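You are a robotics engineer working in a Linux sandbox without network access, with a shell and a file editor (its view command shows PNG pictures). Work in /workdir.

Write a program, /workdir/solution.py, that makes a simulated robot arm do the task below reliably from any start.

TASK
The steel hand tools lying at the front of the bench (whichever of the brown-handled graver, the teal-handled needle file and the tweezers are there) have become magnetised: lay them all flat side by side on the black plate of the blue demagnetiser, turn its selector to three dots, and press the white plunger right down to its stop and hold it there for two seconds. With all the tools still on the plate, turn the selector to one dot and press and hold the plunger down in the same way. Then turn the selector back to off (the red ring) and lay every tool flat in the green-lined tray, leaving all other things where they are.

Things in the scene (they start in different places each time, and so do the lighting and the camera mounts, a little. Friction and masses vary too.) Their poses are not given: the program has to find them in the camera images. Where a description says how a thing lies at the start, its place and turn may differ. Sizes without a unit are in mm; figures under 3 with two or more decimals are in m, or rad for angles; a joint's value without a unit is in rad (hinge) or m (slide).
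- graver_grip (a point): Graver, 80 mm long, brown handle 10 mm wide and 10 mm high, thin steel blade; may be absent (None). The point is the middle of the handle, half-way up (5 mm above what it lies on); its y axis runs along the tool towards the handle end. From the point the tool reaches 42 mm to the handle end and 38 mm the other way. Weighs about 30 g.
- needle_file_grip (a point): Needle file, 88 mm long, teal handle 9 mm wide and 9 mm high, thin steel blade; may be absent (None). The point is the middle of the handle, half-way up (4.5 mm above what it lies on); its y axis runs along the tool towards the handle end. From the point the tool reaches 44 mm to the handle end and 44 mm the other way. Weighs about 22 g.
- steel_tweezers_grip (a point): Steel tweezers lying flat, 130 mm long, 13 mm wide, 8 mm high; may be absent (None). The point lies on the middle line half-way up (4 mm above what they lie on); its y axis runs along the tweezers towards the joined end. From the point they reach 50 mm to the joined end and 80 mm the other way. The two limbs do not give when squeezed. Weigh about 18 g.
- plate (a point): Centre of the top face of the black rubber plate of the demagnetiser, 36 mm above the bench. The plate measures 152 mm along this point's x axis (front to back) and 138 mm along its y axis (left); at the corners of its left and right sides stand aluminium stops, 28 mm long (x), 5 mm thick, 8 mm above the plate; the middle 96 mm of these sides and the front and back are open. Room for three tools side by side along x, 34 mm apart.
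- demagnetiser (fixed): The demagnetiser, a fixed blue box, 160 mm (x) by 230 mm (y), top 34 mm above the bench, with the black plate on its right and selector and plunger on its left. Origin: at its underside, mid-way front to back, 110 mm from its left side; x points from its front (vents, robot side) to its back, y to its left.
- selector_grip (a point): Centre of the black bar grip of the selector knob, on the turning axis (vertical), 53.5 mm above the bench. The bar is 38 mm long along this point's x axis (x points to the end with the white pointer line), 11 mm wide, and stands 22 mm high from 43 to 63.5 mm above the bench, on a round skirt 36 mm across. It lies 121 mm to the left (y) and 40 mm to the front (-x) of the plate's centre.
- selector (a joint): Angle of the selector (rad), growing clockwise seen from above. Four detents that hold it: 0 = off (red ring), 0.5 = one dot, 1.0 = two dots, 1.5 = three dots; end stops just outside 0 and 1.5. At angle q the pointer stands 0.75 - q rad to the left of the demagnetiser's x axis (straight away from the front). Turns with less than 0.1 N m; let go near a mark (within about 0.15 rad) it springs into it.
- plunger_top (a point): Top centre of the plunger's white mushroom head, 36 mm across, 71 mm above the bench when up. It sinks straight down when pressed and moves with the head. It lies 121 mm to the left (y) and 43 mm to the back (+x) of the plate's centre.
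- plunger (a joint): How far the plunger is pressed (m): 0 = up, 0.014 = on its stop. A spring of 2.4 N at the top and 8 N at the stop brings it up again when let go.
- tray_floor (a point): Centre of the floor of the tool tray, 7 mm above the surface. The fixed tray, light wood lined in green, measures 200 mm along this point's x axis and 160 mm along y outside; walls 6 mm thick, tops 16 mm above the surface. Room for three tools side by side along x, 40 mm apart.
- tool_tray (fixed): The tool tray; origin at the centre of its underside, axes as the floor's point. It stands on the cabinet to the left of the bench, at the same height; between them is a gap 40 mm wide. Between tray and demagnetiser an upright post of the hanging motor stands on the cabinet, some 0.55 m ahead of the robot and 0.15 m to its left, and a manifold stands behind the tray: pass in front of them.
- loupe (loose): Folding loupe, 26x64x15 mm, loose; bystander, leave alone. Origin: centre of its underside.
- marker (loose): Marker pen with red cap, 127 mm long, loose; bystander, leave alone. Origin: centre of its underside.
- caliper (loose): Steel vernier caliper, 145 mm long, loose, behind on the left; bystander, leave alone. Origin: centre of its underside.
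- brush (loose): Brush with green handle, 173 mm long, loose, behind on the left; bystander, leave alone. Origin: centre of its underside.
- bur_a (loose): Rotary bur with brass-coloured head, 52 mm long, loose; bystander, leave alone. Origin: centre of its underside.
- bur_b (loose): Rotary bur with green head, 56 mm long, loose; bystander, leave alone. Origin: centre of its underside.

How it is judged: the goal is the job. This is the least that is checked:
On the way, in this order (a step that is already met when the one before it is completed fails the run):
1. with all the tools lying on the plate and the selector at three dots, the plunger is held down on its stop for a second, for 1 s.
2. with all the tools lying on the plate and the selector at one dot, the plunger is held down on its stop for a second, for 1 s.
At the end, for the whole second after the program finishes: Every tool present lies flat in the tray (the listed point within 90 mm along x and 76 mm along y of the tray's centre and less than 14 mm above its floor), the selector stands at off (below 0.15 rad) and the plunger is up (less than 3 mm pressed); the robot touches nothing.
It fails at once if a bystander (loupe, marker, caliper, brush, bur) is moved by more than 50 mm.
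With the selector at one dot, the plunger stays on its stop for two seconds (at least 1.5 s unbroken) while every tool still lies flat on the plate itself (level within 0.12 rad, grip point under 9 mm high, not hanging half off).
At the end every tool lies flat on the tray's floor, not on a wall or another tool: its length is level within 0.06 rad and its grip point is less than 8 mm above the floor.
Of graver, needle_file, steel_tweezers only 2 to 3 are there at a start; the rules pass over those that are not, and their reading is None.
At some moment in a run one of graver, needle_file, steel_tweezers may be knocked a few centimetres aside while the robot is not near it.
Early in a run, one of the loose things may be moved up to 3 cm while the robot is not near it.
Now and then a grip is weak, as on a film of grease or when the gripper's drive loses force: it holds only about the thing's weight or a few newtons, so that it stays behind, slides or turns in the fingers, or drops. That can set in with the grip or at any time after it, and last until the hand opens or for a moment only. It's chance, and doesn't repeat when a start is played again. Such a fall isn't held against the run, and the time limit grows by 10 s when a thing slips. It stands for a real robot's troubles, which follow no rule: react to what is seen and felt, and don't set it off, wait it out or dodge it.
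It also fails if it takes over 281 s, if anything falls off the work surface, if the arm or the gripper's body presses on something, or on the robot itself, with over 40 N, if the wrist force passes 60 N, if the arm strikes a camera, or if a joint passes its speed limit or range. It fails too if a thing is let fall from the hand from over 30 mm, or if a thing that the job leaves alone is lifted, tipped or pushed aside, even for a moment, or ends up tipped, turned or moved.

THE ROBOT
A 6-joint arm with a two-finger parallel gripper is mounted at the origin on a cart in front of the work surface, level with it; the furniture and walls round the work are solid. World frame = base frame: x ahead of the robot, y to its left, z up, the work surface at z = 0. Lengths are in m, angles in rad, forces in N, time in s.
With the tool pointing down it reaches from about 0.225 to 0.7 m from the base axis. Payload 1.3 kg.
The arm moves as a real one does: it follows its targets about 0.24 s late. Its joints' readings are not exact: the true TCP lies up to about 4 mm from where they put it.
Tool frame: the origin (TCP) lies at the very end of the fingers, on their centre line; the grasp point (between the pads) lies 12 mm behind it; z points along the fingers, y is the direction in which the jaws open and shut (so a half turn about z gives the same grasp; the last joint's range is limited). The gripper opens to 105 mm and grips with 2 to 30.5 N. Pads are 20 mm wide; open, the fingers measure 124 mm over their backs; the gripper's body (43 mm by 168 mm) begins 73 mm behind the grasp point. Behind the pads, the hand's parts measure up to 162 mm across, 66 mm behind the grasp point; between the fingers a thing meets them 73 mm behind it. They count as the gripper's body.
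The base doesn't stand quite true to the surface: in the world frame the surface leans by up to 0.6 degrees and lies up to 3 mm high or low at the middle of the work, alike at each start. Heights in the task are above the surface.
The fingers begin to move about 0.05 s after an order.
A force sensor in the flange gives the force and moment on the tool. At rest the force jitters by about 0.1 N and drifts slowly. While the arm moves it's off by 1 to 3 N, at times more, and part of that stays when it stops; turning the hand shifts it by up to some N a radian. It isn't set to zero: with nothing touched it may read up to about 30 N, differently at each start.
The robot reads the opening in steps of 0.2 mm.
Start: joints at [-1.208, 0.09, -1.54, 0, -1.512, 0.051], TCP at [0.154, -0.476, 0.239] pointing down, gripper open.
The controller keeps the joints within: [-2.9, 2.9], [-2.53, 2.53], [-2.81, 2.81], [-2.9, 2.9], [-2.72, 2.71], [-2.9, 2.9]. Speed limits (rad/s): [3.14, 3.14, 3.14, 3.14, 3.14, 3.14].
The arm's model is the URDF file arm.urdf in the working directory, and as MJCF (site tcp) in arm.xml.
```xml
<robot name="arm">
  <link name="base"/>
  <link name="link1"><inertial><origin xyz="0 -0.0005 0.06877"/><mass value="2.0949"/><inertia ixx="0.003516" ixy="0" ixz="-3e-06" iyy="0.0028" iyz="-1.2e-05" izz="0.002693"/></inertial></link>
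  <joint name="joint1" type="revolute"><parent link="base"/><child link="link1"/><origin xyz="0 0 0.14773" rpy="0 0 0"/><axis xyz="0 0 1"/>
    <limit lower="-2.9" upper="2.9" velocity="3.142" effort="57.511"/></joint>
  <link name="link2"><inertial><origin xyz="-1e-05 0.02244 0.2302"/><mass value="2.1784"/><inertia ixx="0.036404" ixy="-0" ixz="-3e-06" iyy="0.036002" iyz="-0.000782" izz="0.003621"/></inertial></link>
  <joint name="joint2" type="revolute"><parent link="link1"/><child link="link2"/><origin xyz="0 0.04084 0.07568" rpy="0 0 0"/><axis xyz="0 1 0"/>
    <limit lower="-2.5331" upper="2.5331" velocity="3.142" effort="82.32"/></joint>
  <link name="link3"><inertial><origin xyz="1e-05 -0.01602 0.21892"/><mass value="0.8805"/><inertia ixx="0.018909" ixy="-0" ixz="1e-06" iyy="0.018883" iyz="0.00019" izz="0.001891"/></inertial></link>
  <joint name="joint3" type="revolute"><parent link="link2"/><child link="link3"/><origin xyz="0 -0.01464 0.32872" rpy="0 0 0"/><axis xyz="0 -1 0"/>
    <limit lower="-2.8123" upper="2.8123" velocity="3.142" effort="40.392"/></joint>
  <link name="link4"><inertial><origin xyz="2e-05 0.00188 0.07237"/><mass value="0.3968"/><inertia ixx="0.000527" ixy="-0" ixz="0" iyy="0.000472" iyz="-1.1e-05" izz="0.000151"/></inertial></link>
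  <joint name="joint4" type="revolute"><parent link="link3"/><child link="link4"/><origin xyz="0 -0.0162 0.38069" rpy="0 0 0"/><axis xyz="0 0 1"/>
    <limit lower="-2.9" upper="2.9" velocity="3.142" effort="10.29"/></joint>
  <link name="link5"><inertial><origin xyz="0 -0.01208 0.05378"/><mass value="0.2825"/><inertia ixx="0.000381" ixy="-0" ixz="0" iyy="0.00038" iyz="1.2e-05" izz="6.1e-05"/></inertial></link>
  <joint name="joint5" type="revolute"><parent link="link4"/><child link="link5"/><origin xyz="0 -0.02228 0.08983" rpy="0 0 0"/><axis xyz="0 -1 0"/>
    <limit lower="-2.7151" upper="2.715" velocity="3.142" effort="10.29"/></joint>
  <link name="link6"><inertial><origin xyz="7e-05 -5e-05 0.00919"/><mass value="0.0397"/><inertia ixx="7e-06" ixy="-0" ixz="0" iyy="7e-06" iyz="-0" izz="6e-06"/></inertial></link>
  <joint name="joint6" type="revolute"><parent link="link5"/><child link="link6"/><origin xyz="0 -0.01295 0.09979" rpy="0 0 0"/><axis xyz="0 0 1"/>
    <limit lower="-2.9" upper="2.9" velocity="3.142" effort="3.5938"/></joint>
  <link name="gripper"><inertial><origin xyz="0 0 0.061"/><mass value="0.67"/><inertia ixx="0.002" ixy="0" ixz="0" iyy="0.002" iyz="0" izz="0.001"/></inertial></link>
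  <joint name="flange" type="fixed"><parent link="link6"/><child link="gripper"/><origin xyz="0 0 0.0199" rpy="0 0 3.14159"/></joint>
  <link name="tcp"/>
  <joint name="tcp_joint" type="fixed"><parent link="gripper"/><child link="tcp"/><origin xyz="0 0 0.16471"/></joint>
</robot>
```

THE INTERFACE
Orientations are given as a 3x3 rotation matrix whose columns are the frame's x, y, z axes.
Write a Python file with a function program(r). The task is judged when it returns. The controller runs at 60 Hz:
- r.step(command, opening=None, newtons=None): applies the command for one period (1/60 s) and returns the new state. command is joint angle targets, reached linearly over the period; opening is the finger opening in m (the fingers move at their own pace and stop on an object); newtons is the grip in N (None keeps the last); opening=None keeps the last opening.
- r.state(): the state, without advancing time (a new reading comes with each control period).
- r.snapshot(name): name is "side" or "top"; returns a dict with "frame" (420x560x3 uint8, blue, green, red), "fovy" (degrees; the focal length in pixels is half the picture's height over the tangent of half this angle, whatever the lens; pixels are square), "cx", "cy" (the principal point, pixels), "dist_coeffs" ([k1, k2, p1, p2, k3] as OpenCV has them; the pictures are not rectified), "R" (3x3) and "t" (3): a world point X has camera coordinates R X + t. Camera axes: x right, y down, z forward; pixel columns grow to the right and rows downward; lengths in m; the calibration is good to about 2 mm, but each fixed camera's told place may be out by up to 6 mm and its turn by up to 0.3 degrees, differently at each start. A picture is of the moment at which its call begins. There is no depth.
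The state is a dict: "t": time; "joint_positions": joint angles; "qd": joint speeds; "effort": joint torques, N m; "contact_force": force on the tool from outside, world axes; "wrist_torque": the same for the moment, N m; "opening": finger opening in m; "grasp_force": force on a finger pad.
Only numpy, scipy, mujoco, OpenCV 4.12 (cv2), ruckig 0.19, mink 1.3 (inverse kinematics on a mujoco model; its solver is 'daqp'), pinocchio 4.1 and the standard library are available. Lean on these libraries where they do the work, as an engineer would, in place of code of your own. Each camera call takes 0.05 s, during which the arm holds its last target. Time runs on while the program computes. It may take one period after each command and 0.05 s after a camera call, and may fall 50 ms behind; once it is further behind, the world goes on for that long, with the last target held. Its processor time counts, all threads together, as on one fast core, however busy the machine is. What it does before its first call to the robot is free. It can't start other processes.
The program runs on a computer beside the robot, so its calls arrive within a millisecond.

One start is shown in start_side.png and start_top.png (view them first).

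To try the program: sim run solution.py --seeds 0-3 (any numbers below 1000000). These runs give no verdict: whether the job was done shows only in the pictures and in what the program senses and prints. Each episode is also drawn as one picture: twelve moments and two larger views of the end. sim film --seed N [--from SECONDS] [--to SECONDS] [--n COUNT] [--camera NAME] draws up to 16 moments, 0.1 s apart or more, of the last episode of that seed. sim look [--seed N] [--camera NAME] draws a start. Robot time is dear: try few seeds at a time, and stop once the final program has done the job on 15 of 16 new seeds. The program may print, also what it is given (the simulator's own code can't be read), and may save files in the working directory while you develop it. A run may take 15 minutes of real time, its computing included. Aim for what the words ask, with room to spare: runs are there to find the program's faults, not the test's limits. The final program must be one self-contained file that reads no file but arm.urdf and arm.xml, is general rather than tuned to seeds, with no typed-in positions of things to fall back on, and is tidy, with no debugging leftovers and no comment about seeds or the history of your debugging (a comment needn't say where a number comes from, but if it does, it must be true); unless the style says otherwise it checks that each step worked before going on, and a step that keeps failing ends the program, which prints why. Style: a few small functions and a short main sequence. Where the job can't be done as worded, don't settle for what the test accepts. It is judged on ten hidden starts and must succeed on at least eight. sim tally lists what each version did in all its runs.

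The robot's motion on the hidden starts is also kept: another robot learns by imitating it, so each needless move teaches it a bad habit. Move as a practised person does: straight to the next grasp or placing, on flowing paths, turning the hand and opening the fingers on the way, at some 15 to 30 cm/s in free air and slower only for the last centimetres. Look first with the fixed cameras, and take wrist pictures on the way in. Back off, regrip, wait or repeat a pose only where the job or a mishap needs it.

View /workdir/start_side.png

View /workdir/start_top.png

```bash
cd /workdir; ls -la; cat arm.xml; sim --help; sim run --help; sim look --help; sim film --help; nproc; python3 -V
```

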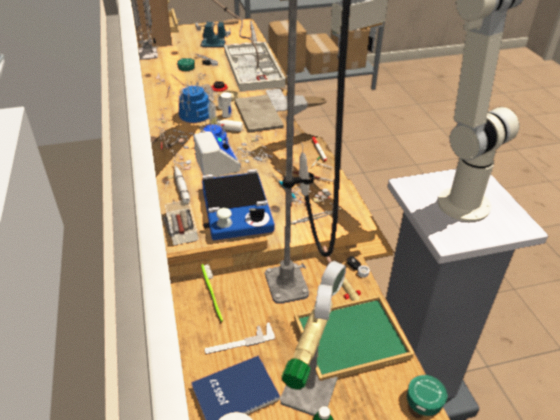

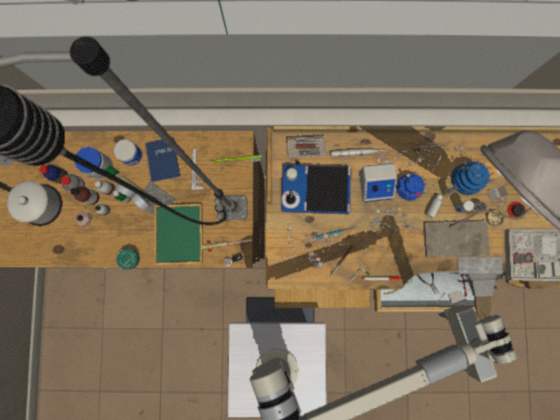

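```text
total 756
drwxr-xr-x  3 agent agent   4096 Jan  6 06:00 .
drwxr-xr-x 23 root  root    4096 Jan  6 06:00 ..
-rw-r--r--  1 agent agent   3019 Jan  1  1970 arm.urdf
-rw-r--r--  1 agent agent   2062 Jan  1  1970 arm.xml
drwxr-xr-x  2 agent agent   4096 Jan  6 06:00 pics
-rw-r--r--  1 agent agent 373314 Jan  1  1970 start_side.png
-rw-r--r--  1 agent agent 374703 Jan  1  1970 start_top.png
<mujoco model="arm">
  <compiler angle="radian" eulerseq="XYZ"/>
  <worldbody>
    <body name="link1" pos="0 0 0.14773" euler="0 0 0">
      <joint name="joint1" axis="0 0 1" range="-2.9 2.9" armature="0.947"/>
      <inertial pos="0 -0.0005 0.06877" mass="2.0949" fullinertia="0.003516 0.0028 0.002693 0 -3e-06 -1.2e-05"/>
      <body name="link2" pos="0 0.04084 0.07568" euler="0 0 0">
        <joint name="joint2" axis="0 1 0" range="-2.5331 2.5331" armature="1.65"/>
        <inertial pos="-1e-05 0.02244 0.2302" mass="2.1784" fullinertia="0.036404 0.036002 0.003621 -0 -3e-06 -0.000782"/>
        <body name="link3" pos="0 -0.01464 0.32872" euler="0 0 0">
          <joint name="joint3" axis="0 -1 0" range="-2.8123 2.8123" armature="0.633"/>
          <inertial pos="1e-05 -0.01602 0.21892" mass="0.8805" fullinertia="0.018909 0.018883 0.001891 -0 1e-06 0.00019"/>
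          <body name="link4" pos="0 -0.0162 0.38069" euler="0 0 0">
            <joint name="joint4" axis="0 0 1" range="-2.9 2.9" armature="0.0417"/>
            <inertial pos="2e-05 0.00188 0.07237" mass="0.3968" fullinertia="0.000527 0.000472 0.000151 -0 0 -1.1e-05"/>
            <body name="link5" pos="0 -0.02228 0.08983" euler="0 0 0">
              <joint name="joint5" axis="0 -1 0" range="-2.7151 2.715" armature="0.0394"/>
              <inertial pos="0 -0.01208 0.05378" mass="0.2825" fullinertia="0.000381 0.00038 6.1e-05 -0 0 1.2e-05"/>
              <body name="link6" pos="0 -0.01295 0.09979" euler="0 0 0">
                <joint name="joint6" axis="0 0 1" range="-2.9 2.9" armature="0.00648"/>
                <inertial pos="7e-05 -5e-05 0.00919" mass="0.0397" fullinertia="7e-06 7e-06 6e-06 -0 0 -0"/>
                <body name="gripper" pos="0 0 0.0199" euler="0 0 3.14159">
                  <inertial pos="0 0 0.061" mass="0.67" diaginertia="0.002 0.002 0.001"/>
                  <site name="tcp" pos="0 0 0.16471"/>
                </body>
              </body>
            </body>
          </body>
        </body>
      </body>
    </body>
  </worldbody>
</mujoco>usage: sim [-h] {run,look,film,tally} ...

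positional arguments:
  {run,look,film,tally}

options:
  -h, --help            show this help message and exit
usage: sim run [-h] [--seeds SEEDS] [--film] program

positional arguments:
  program

options:
  -h, --help     show this help message and exit
  --seeds SEEDS
  --film
usage: sim look [-h] [--seed SEED] [--camera CAMERA]

options:
  -h, --help       show this help message and exit
  --seed SEED
  --camera CAMERA
usage: sim film [-h] [--seed SEED] [--from START] [--to STOP] [--n N]
                [--camera CAMERA]

options:
  -h, --help       show this help message and exit
  --seed SEED
  --from START
  --to STOP
  --n N
  --camera CAMERA
4
Python 3.13.15
```

```bash
cd /workdir; mkdir -p data; cat > grab.py <<'E'
import pickle,time,numpy as np
def program(r):
    d={n:[r.snapshot(n) for _ in range(4)] for n in("top","side")}
    d['state']=r.state()
    f='data/s_%d.pkl'%time.time_ns()
    pickle.dump(d,open(f,'wb'))
    print(f)
    for n in("top","side"):
        s=d[n][0];print({k:v for k,v in s.items() if k!='frame'}, -np.array(s['R']).T@s['t'])
    print(r.state())
E
time sim run grab.py --seeds 0-1; ls pics data; sim look --seed 2; sim look --seed 2 --camera top; ls pics
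```

```text
seed 0: ran (1.7 s)
  peaks (forces smoothed over 0.04 s; joint_speed as a share of its limit): {'wrist_N': 0.01, 'joint_speed': 0.0}
  printed:
    data/s_1799215361883341812.pkl
    {'fovy': 53.73272032643452, 'cx': 282.27271661413755, 'cy': 209.3875673479846, 'dist_coeffs': array([-0.03328064,  0.        ,  0.        ,  0.        ,  0.        ]), 'R': array([[ 0.00263535, -0.99994689,  0.00996362],
           [-0.99202891, -0.00386948, -0.12595105],
           [ 0.12598291, -0.00955227, -0.99198642]]), 't': array([-0.01489629,  0.51414911,  1.32101615])} [ 3.43664581e-01 -2.87300742e-04  1.37533612e+00]
    {'fovy': 42.61531295578291, 'cx': 276.6790379276098, 'cy': 209.45014979283437, 'dist_coeffs': array([0.00603352, 0.        , 0.        , 0.        , 0.        ]), 'R': array([[-0.96318986,  0.2684805 , -0.01354658],
           [ 0.17932985,  0.60418189, -0.77640521],
           [-0.20026506, -0.75025493, -0.63008844]]), 't': array([ 0.48384375, -0.0061188 ,  1.4378522 ])} [0.75508223 0.95254996 0.90777781]
    {'t': 0.4, 'joint_positions': array([-1.20750013e+00,  9.09459700e-02, -1.53970994e+00,  1.18665263e-04,
           -1.51149183e+00,  5.05011439e-02]), 'qd': array([ 0.00163271, -0.00059435,  0.00042105,  0.00010089,  0.00230045,
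           -0.00113324]), 'effort': array([ 1.60089912e-02, -1.29197820e+01,  1.01318374e+01, -3.34935042e-01,
           -2.76237317e-02, -6.57238566e-04]), 'contact_force': array([  8.0818571 ,  15.61654654, -25.868526  ]), 'wrist_torque': array([ 0.50746059, -0.02572415,  0.14825665]), 'grasp_force': 0.0, 'opening': 0.10515200000000001}
seed 1: ran (1.7 s)
  peaks (forces smoothed over 0.04 s; joint_speed as a share of its limit): {'wrist_N': 0.01, 'joint_speed': 0.0}
  printed:
    data/s_1799215361886157137.pkl
    {'fovy': 53.73272032643452, 'cx': 282.27271661413755, 'cy': 209.3875673479846, 'dist_coeffs': array([-0.03328064,  0.        ,  0.        ,  0.        ,  0.        ]), 'R': array([[-0.01924719, -0.99973443,  0.01267303],
           [-0.99464668,  0.01785904, -0.10177936],
           [ 0.101526  , -0.01456415, -0.99472627]]), 't': array([-0.02177409,  0.48134208,  1.32867828])} [ 0.34345082 -0.01101354  1.37093783]
    {'fovy': 42.61531295578291, 'cx': 276.6790379276098, 'cy': 209.45014979283437, 'dist_coeffs': array([0.00603352, 0.        , 0.        , 0.        , 0.        ]), 'R': array([[-0.95952793,  0.28140082, -0.0109417 ],
           [ 0.18795655,  0.61099836, -0.76899502],
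           [-0.20971047, -0.73992876, -0.63916113]]), 't': array([ 0.48202416, -0.01446934,  1.46572088])} [0.77261226 0.95772779 0.93097912]
    {'t': 0.4, 'joint_positions': array([-1.20750198e+00,  9.09476460e-02, -1.53971236e+00,  1.16498462e-04,
           -1.51149490e+00,  5.04987851e-02]), 'qd': array([-2.08862672e-03,  1.40159807e-03,  4.46728173e-04, -1.98193472e-03,
            1.03345508e-03,  5.51039192e-05]), 'effort': array([ 2.85615735e-02, -1.29110564e+01,  1.01422269e+01, -3.37178697e-01,
           -2.44606183e-02,  9.07724599e-03]), 'contact_force': array([  2.61049786, -14.61775688,  -6.78018051]), 'wrist_torque': array([ 0.03403356, -0.00510801,  0.03409605]), 'grasp_force': 0.0, 'opening': 0.10515200000000001}
2 run
data:
s_1799215361883341812.pkl
s_1799215361886157137.pkl

pics:
picture: /workdir/pics/look_1.png
picture: /workdir/pics/look_2.png
look_1.png
look_2.png

real	0m19.509s
user	0m0.033s
sys	0m0.032s
```

```bash
cd /workdir; sed -i 's/^    for n in("top","side"):$/    for n in():/; s/^    print(r.state())//' grab.py; sim run grab.py --seeds 0-23 > grab.log; rm -f data/s_17992153618*; python3 - <<'E'
import re,os
t=open('grab.log').read()
for s,f in re.findall(r'seed (\d+):.*?(data/s_\d+.pkl)',t,re.S): os.rename(f,f'data/{s}.pkl')
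E
ls data; python3 -c "
import cv2;print(cv2.imread('pics/look_1.png').shape,cv2.imread('pics/look_2.png').shape)"; python3 -c "import matplotlib"
```

View /workdir/pics/look_1.png

```text
0.pkl
1.pkl
10.pkl
11.pkl
12.pkl
13.pkl
14.pkl
15.pkl
16.pkl
17.pkl
18.pkl
19.pkl
2.pkl
20.pkl
21.pkl
22.pkl
23.pkl
3.pkl
4.pkl
5.pkl
6.pkl
7.pkl
8.pkl
9.pkl
(420, 560, 3) (420, 560, 3)
Traceback (most recent call last):
  File "<string>", line 1, in <module>
    import matplotlib
ModuleNotFoundError: No module named 'matplotlib'
```

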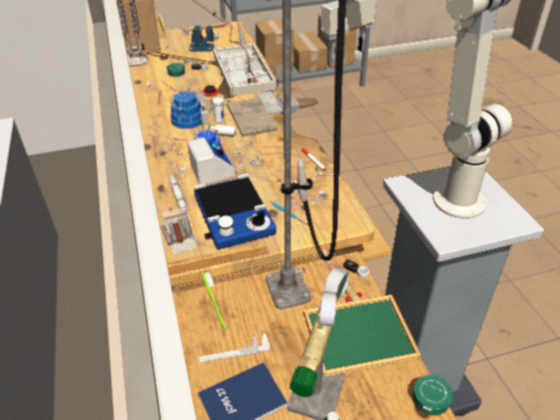

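```bash
cd /workdir; cat > viz.py <<'E'
import pickle,cv2,numpy as np
def load(s): return pickle.load(open(f'data/{s}.pkl','rb'))
def K(s):
    f=210/np.tan(np.radians(s['fovy'])/2);return np.array([[f,0,s['cx']],[0,f,s['cy']],[0,0,1]])
def proj(s,P):
    P=np.asarray(P,float);c=P@s['R'].T+s['t'];u=c[...,:2]/c[...,2:];r2=(u**2).sum(-1,keepdims=True)
    u=u*(1+s['dist_coeffs'][0]*r2);k=K(s);return u*k[0,0]+k[:2,2]
def ortho(ss,x0,x1,y0,y1,z,res):
    im=np.mean([s['frame'] for s in ss],0).astype(np.float32)
    X,Y=np.meshgrid(np.arange(x1,x0,-res),np.arange(y1,y0,-res),indexing='ij')
    uv=proj(ss[0],np.stack([X,Y,X*0+z],-1)).astype(np.float32)
    return np.clip(cv2.remap(im,uv[...,0],uv[...,1],cv2.INTER_CUBIC),0,255).astype(np.uint8)
def grid(ims,n):
    while len(ims)%n: ims.append(ims[0]*0)
    return np.vstack([np.hstack(ims[i:i+n]) for i in range(0,len(ims),n)])
E
python3 - <<'E'
from viz import *
d=load(0)
a=ortho(d['top'],.15,.85,-.5,.6,0,.0007)
for x in np.arange(.2,.85,.1): cv2.putText(a,'%.1f'%x,(0,int((.85-x)/.0007)),0,.5,(255,255,255))
for y in np.arange(-.4,.6,.1): cv2.putText(a,'|%.1f'%y,(int((.6-y)/.0007),15),0,.5,(0,0,255))
cv2.imwrite('pics/a.png',a)
cv2.imwrite('pics/b.png',cv2.resize(np.mean([s['frame'] for s in d['side']],0).astype(np.uint8)[110:400,150:430],None,fx=4,fy=4,interpolation=cv2.INTER_CUBIC))
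cv2.imwrite('pics/c.png',grid([ortho(load(s)['top'],.25,.72,-.42,.08,0,.001) for s in range(12)],4))
E
```

View /workdir/pics/a.png

View /workdir/pics/b.png

View /workdir/pics/c.png

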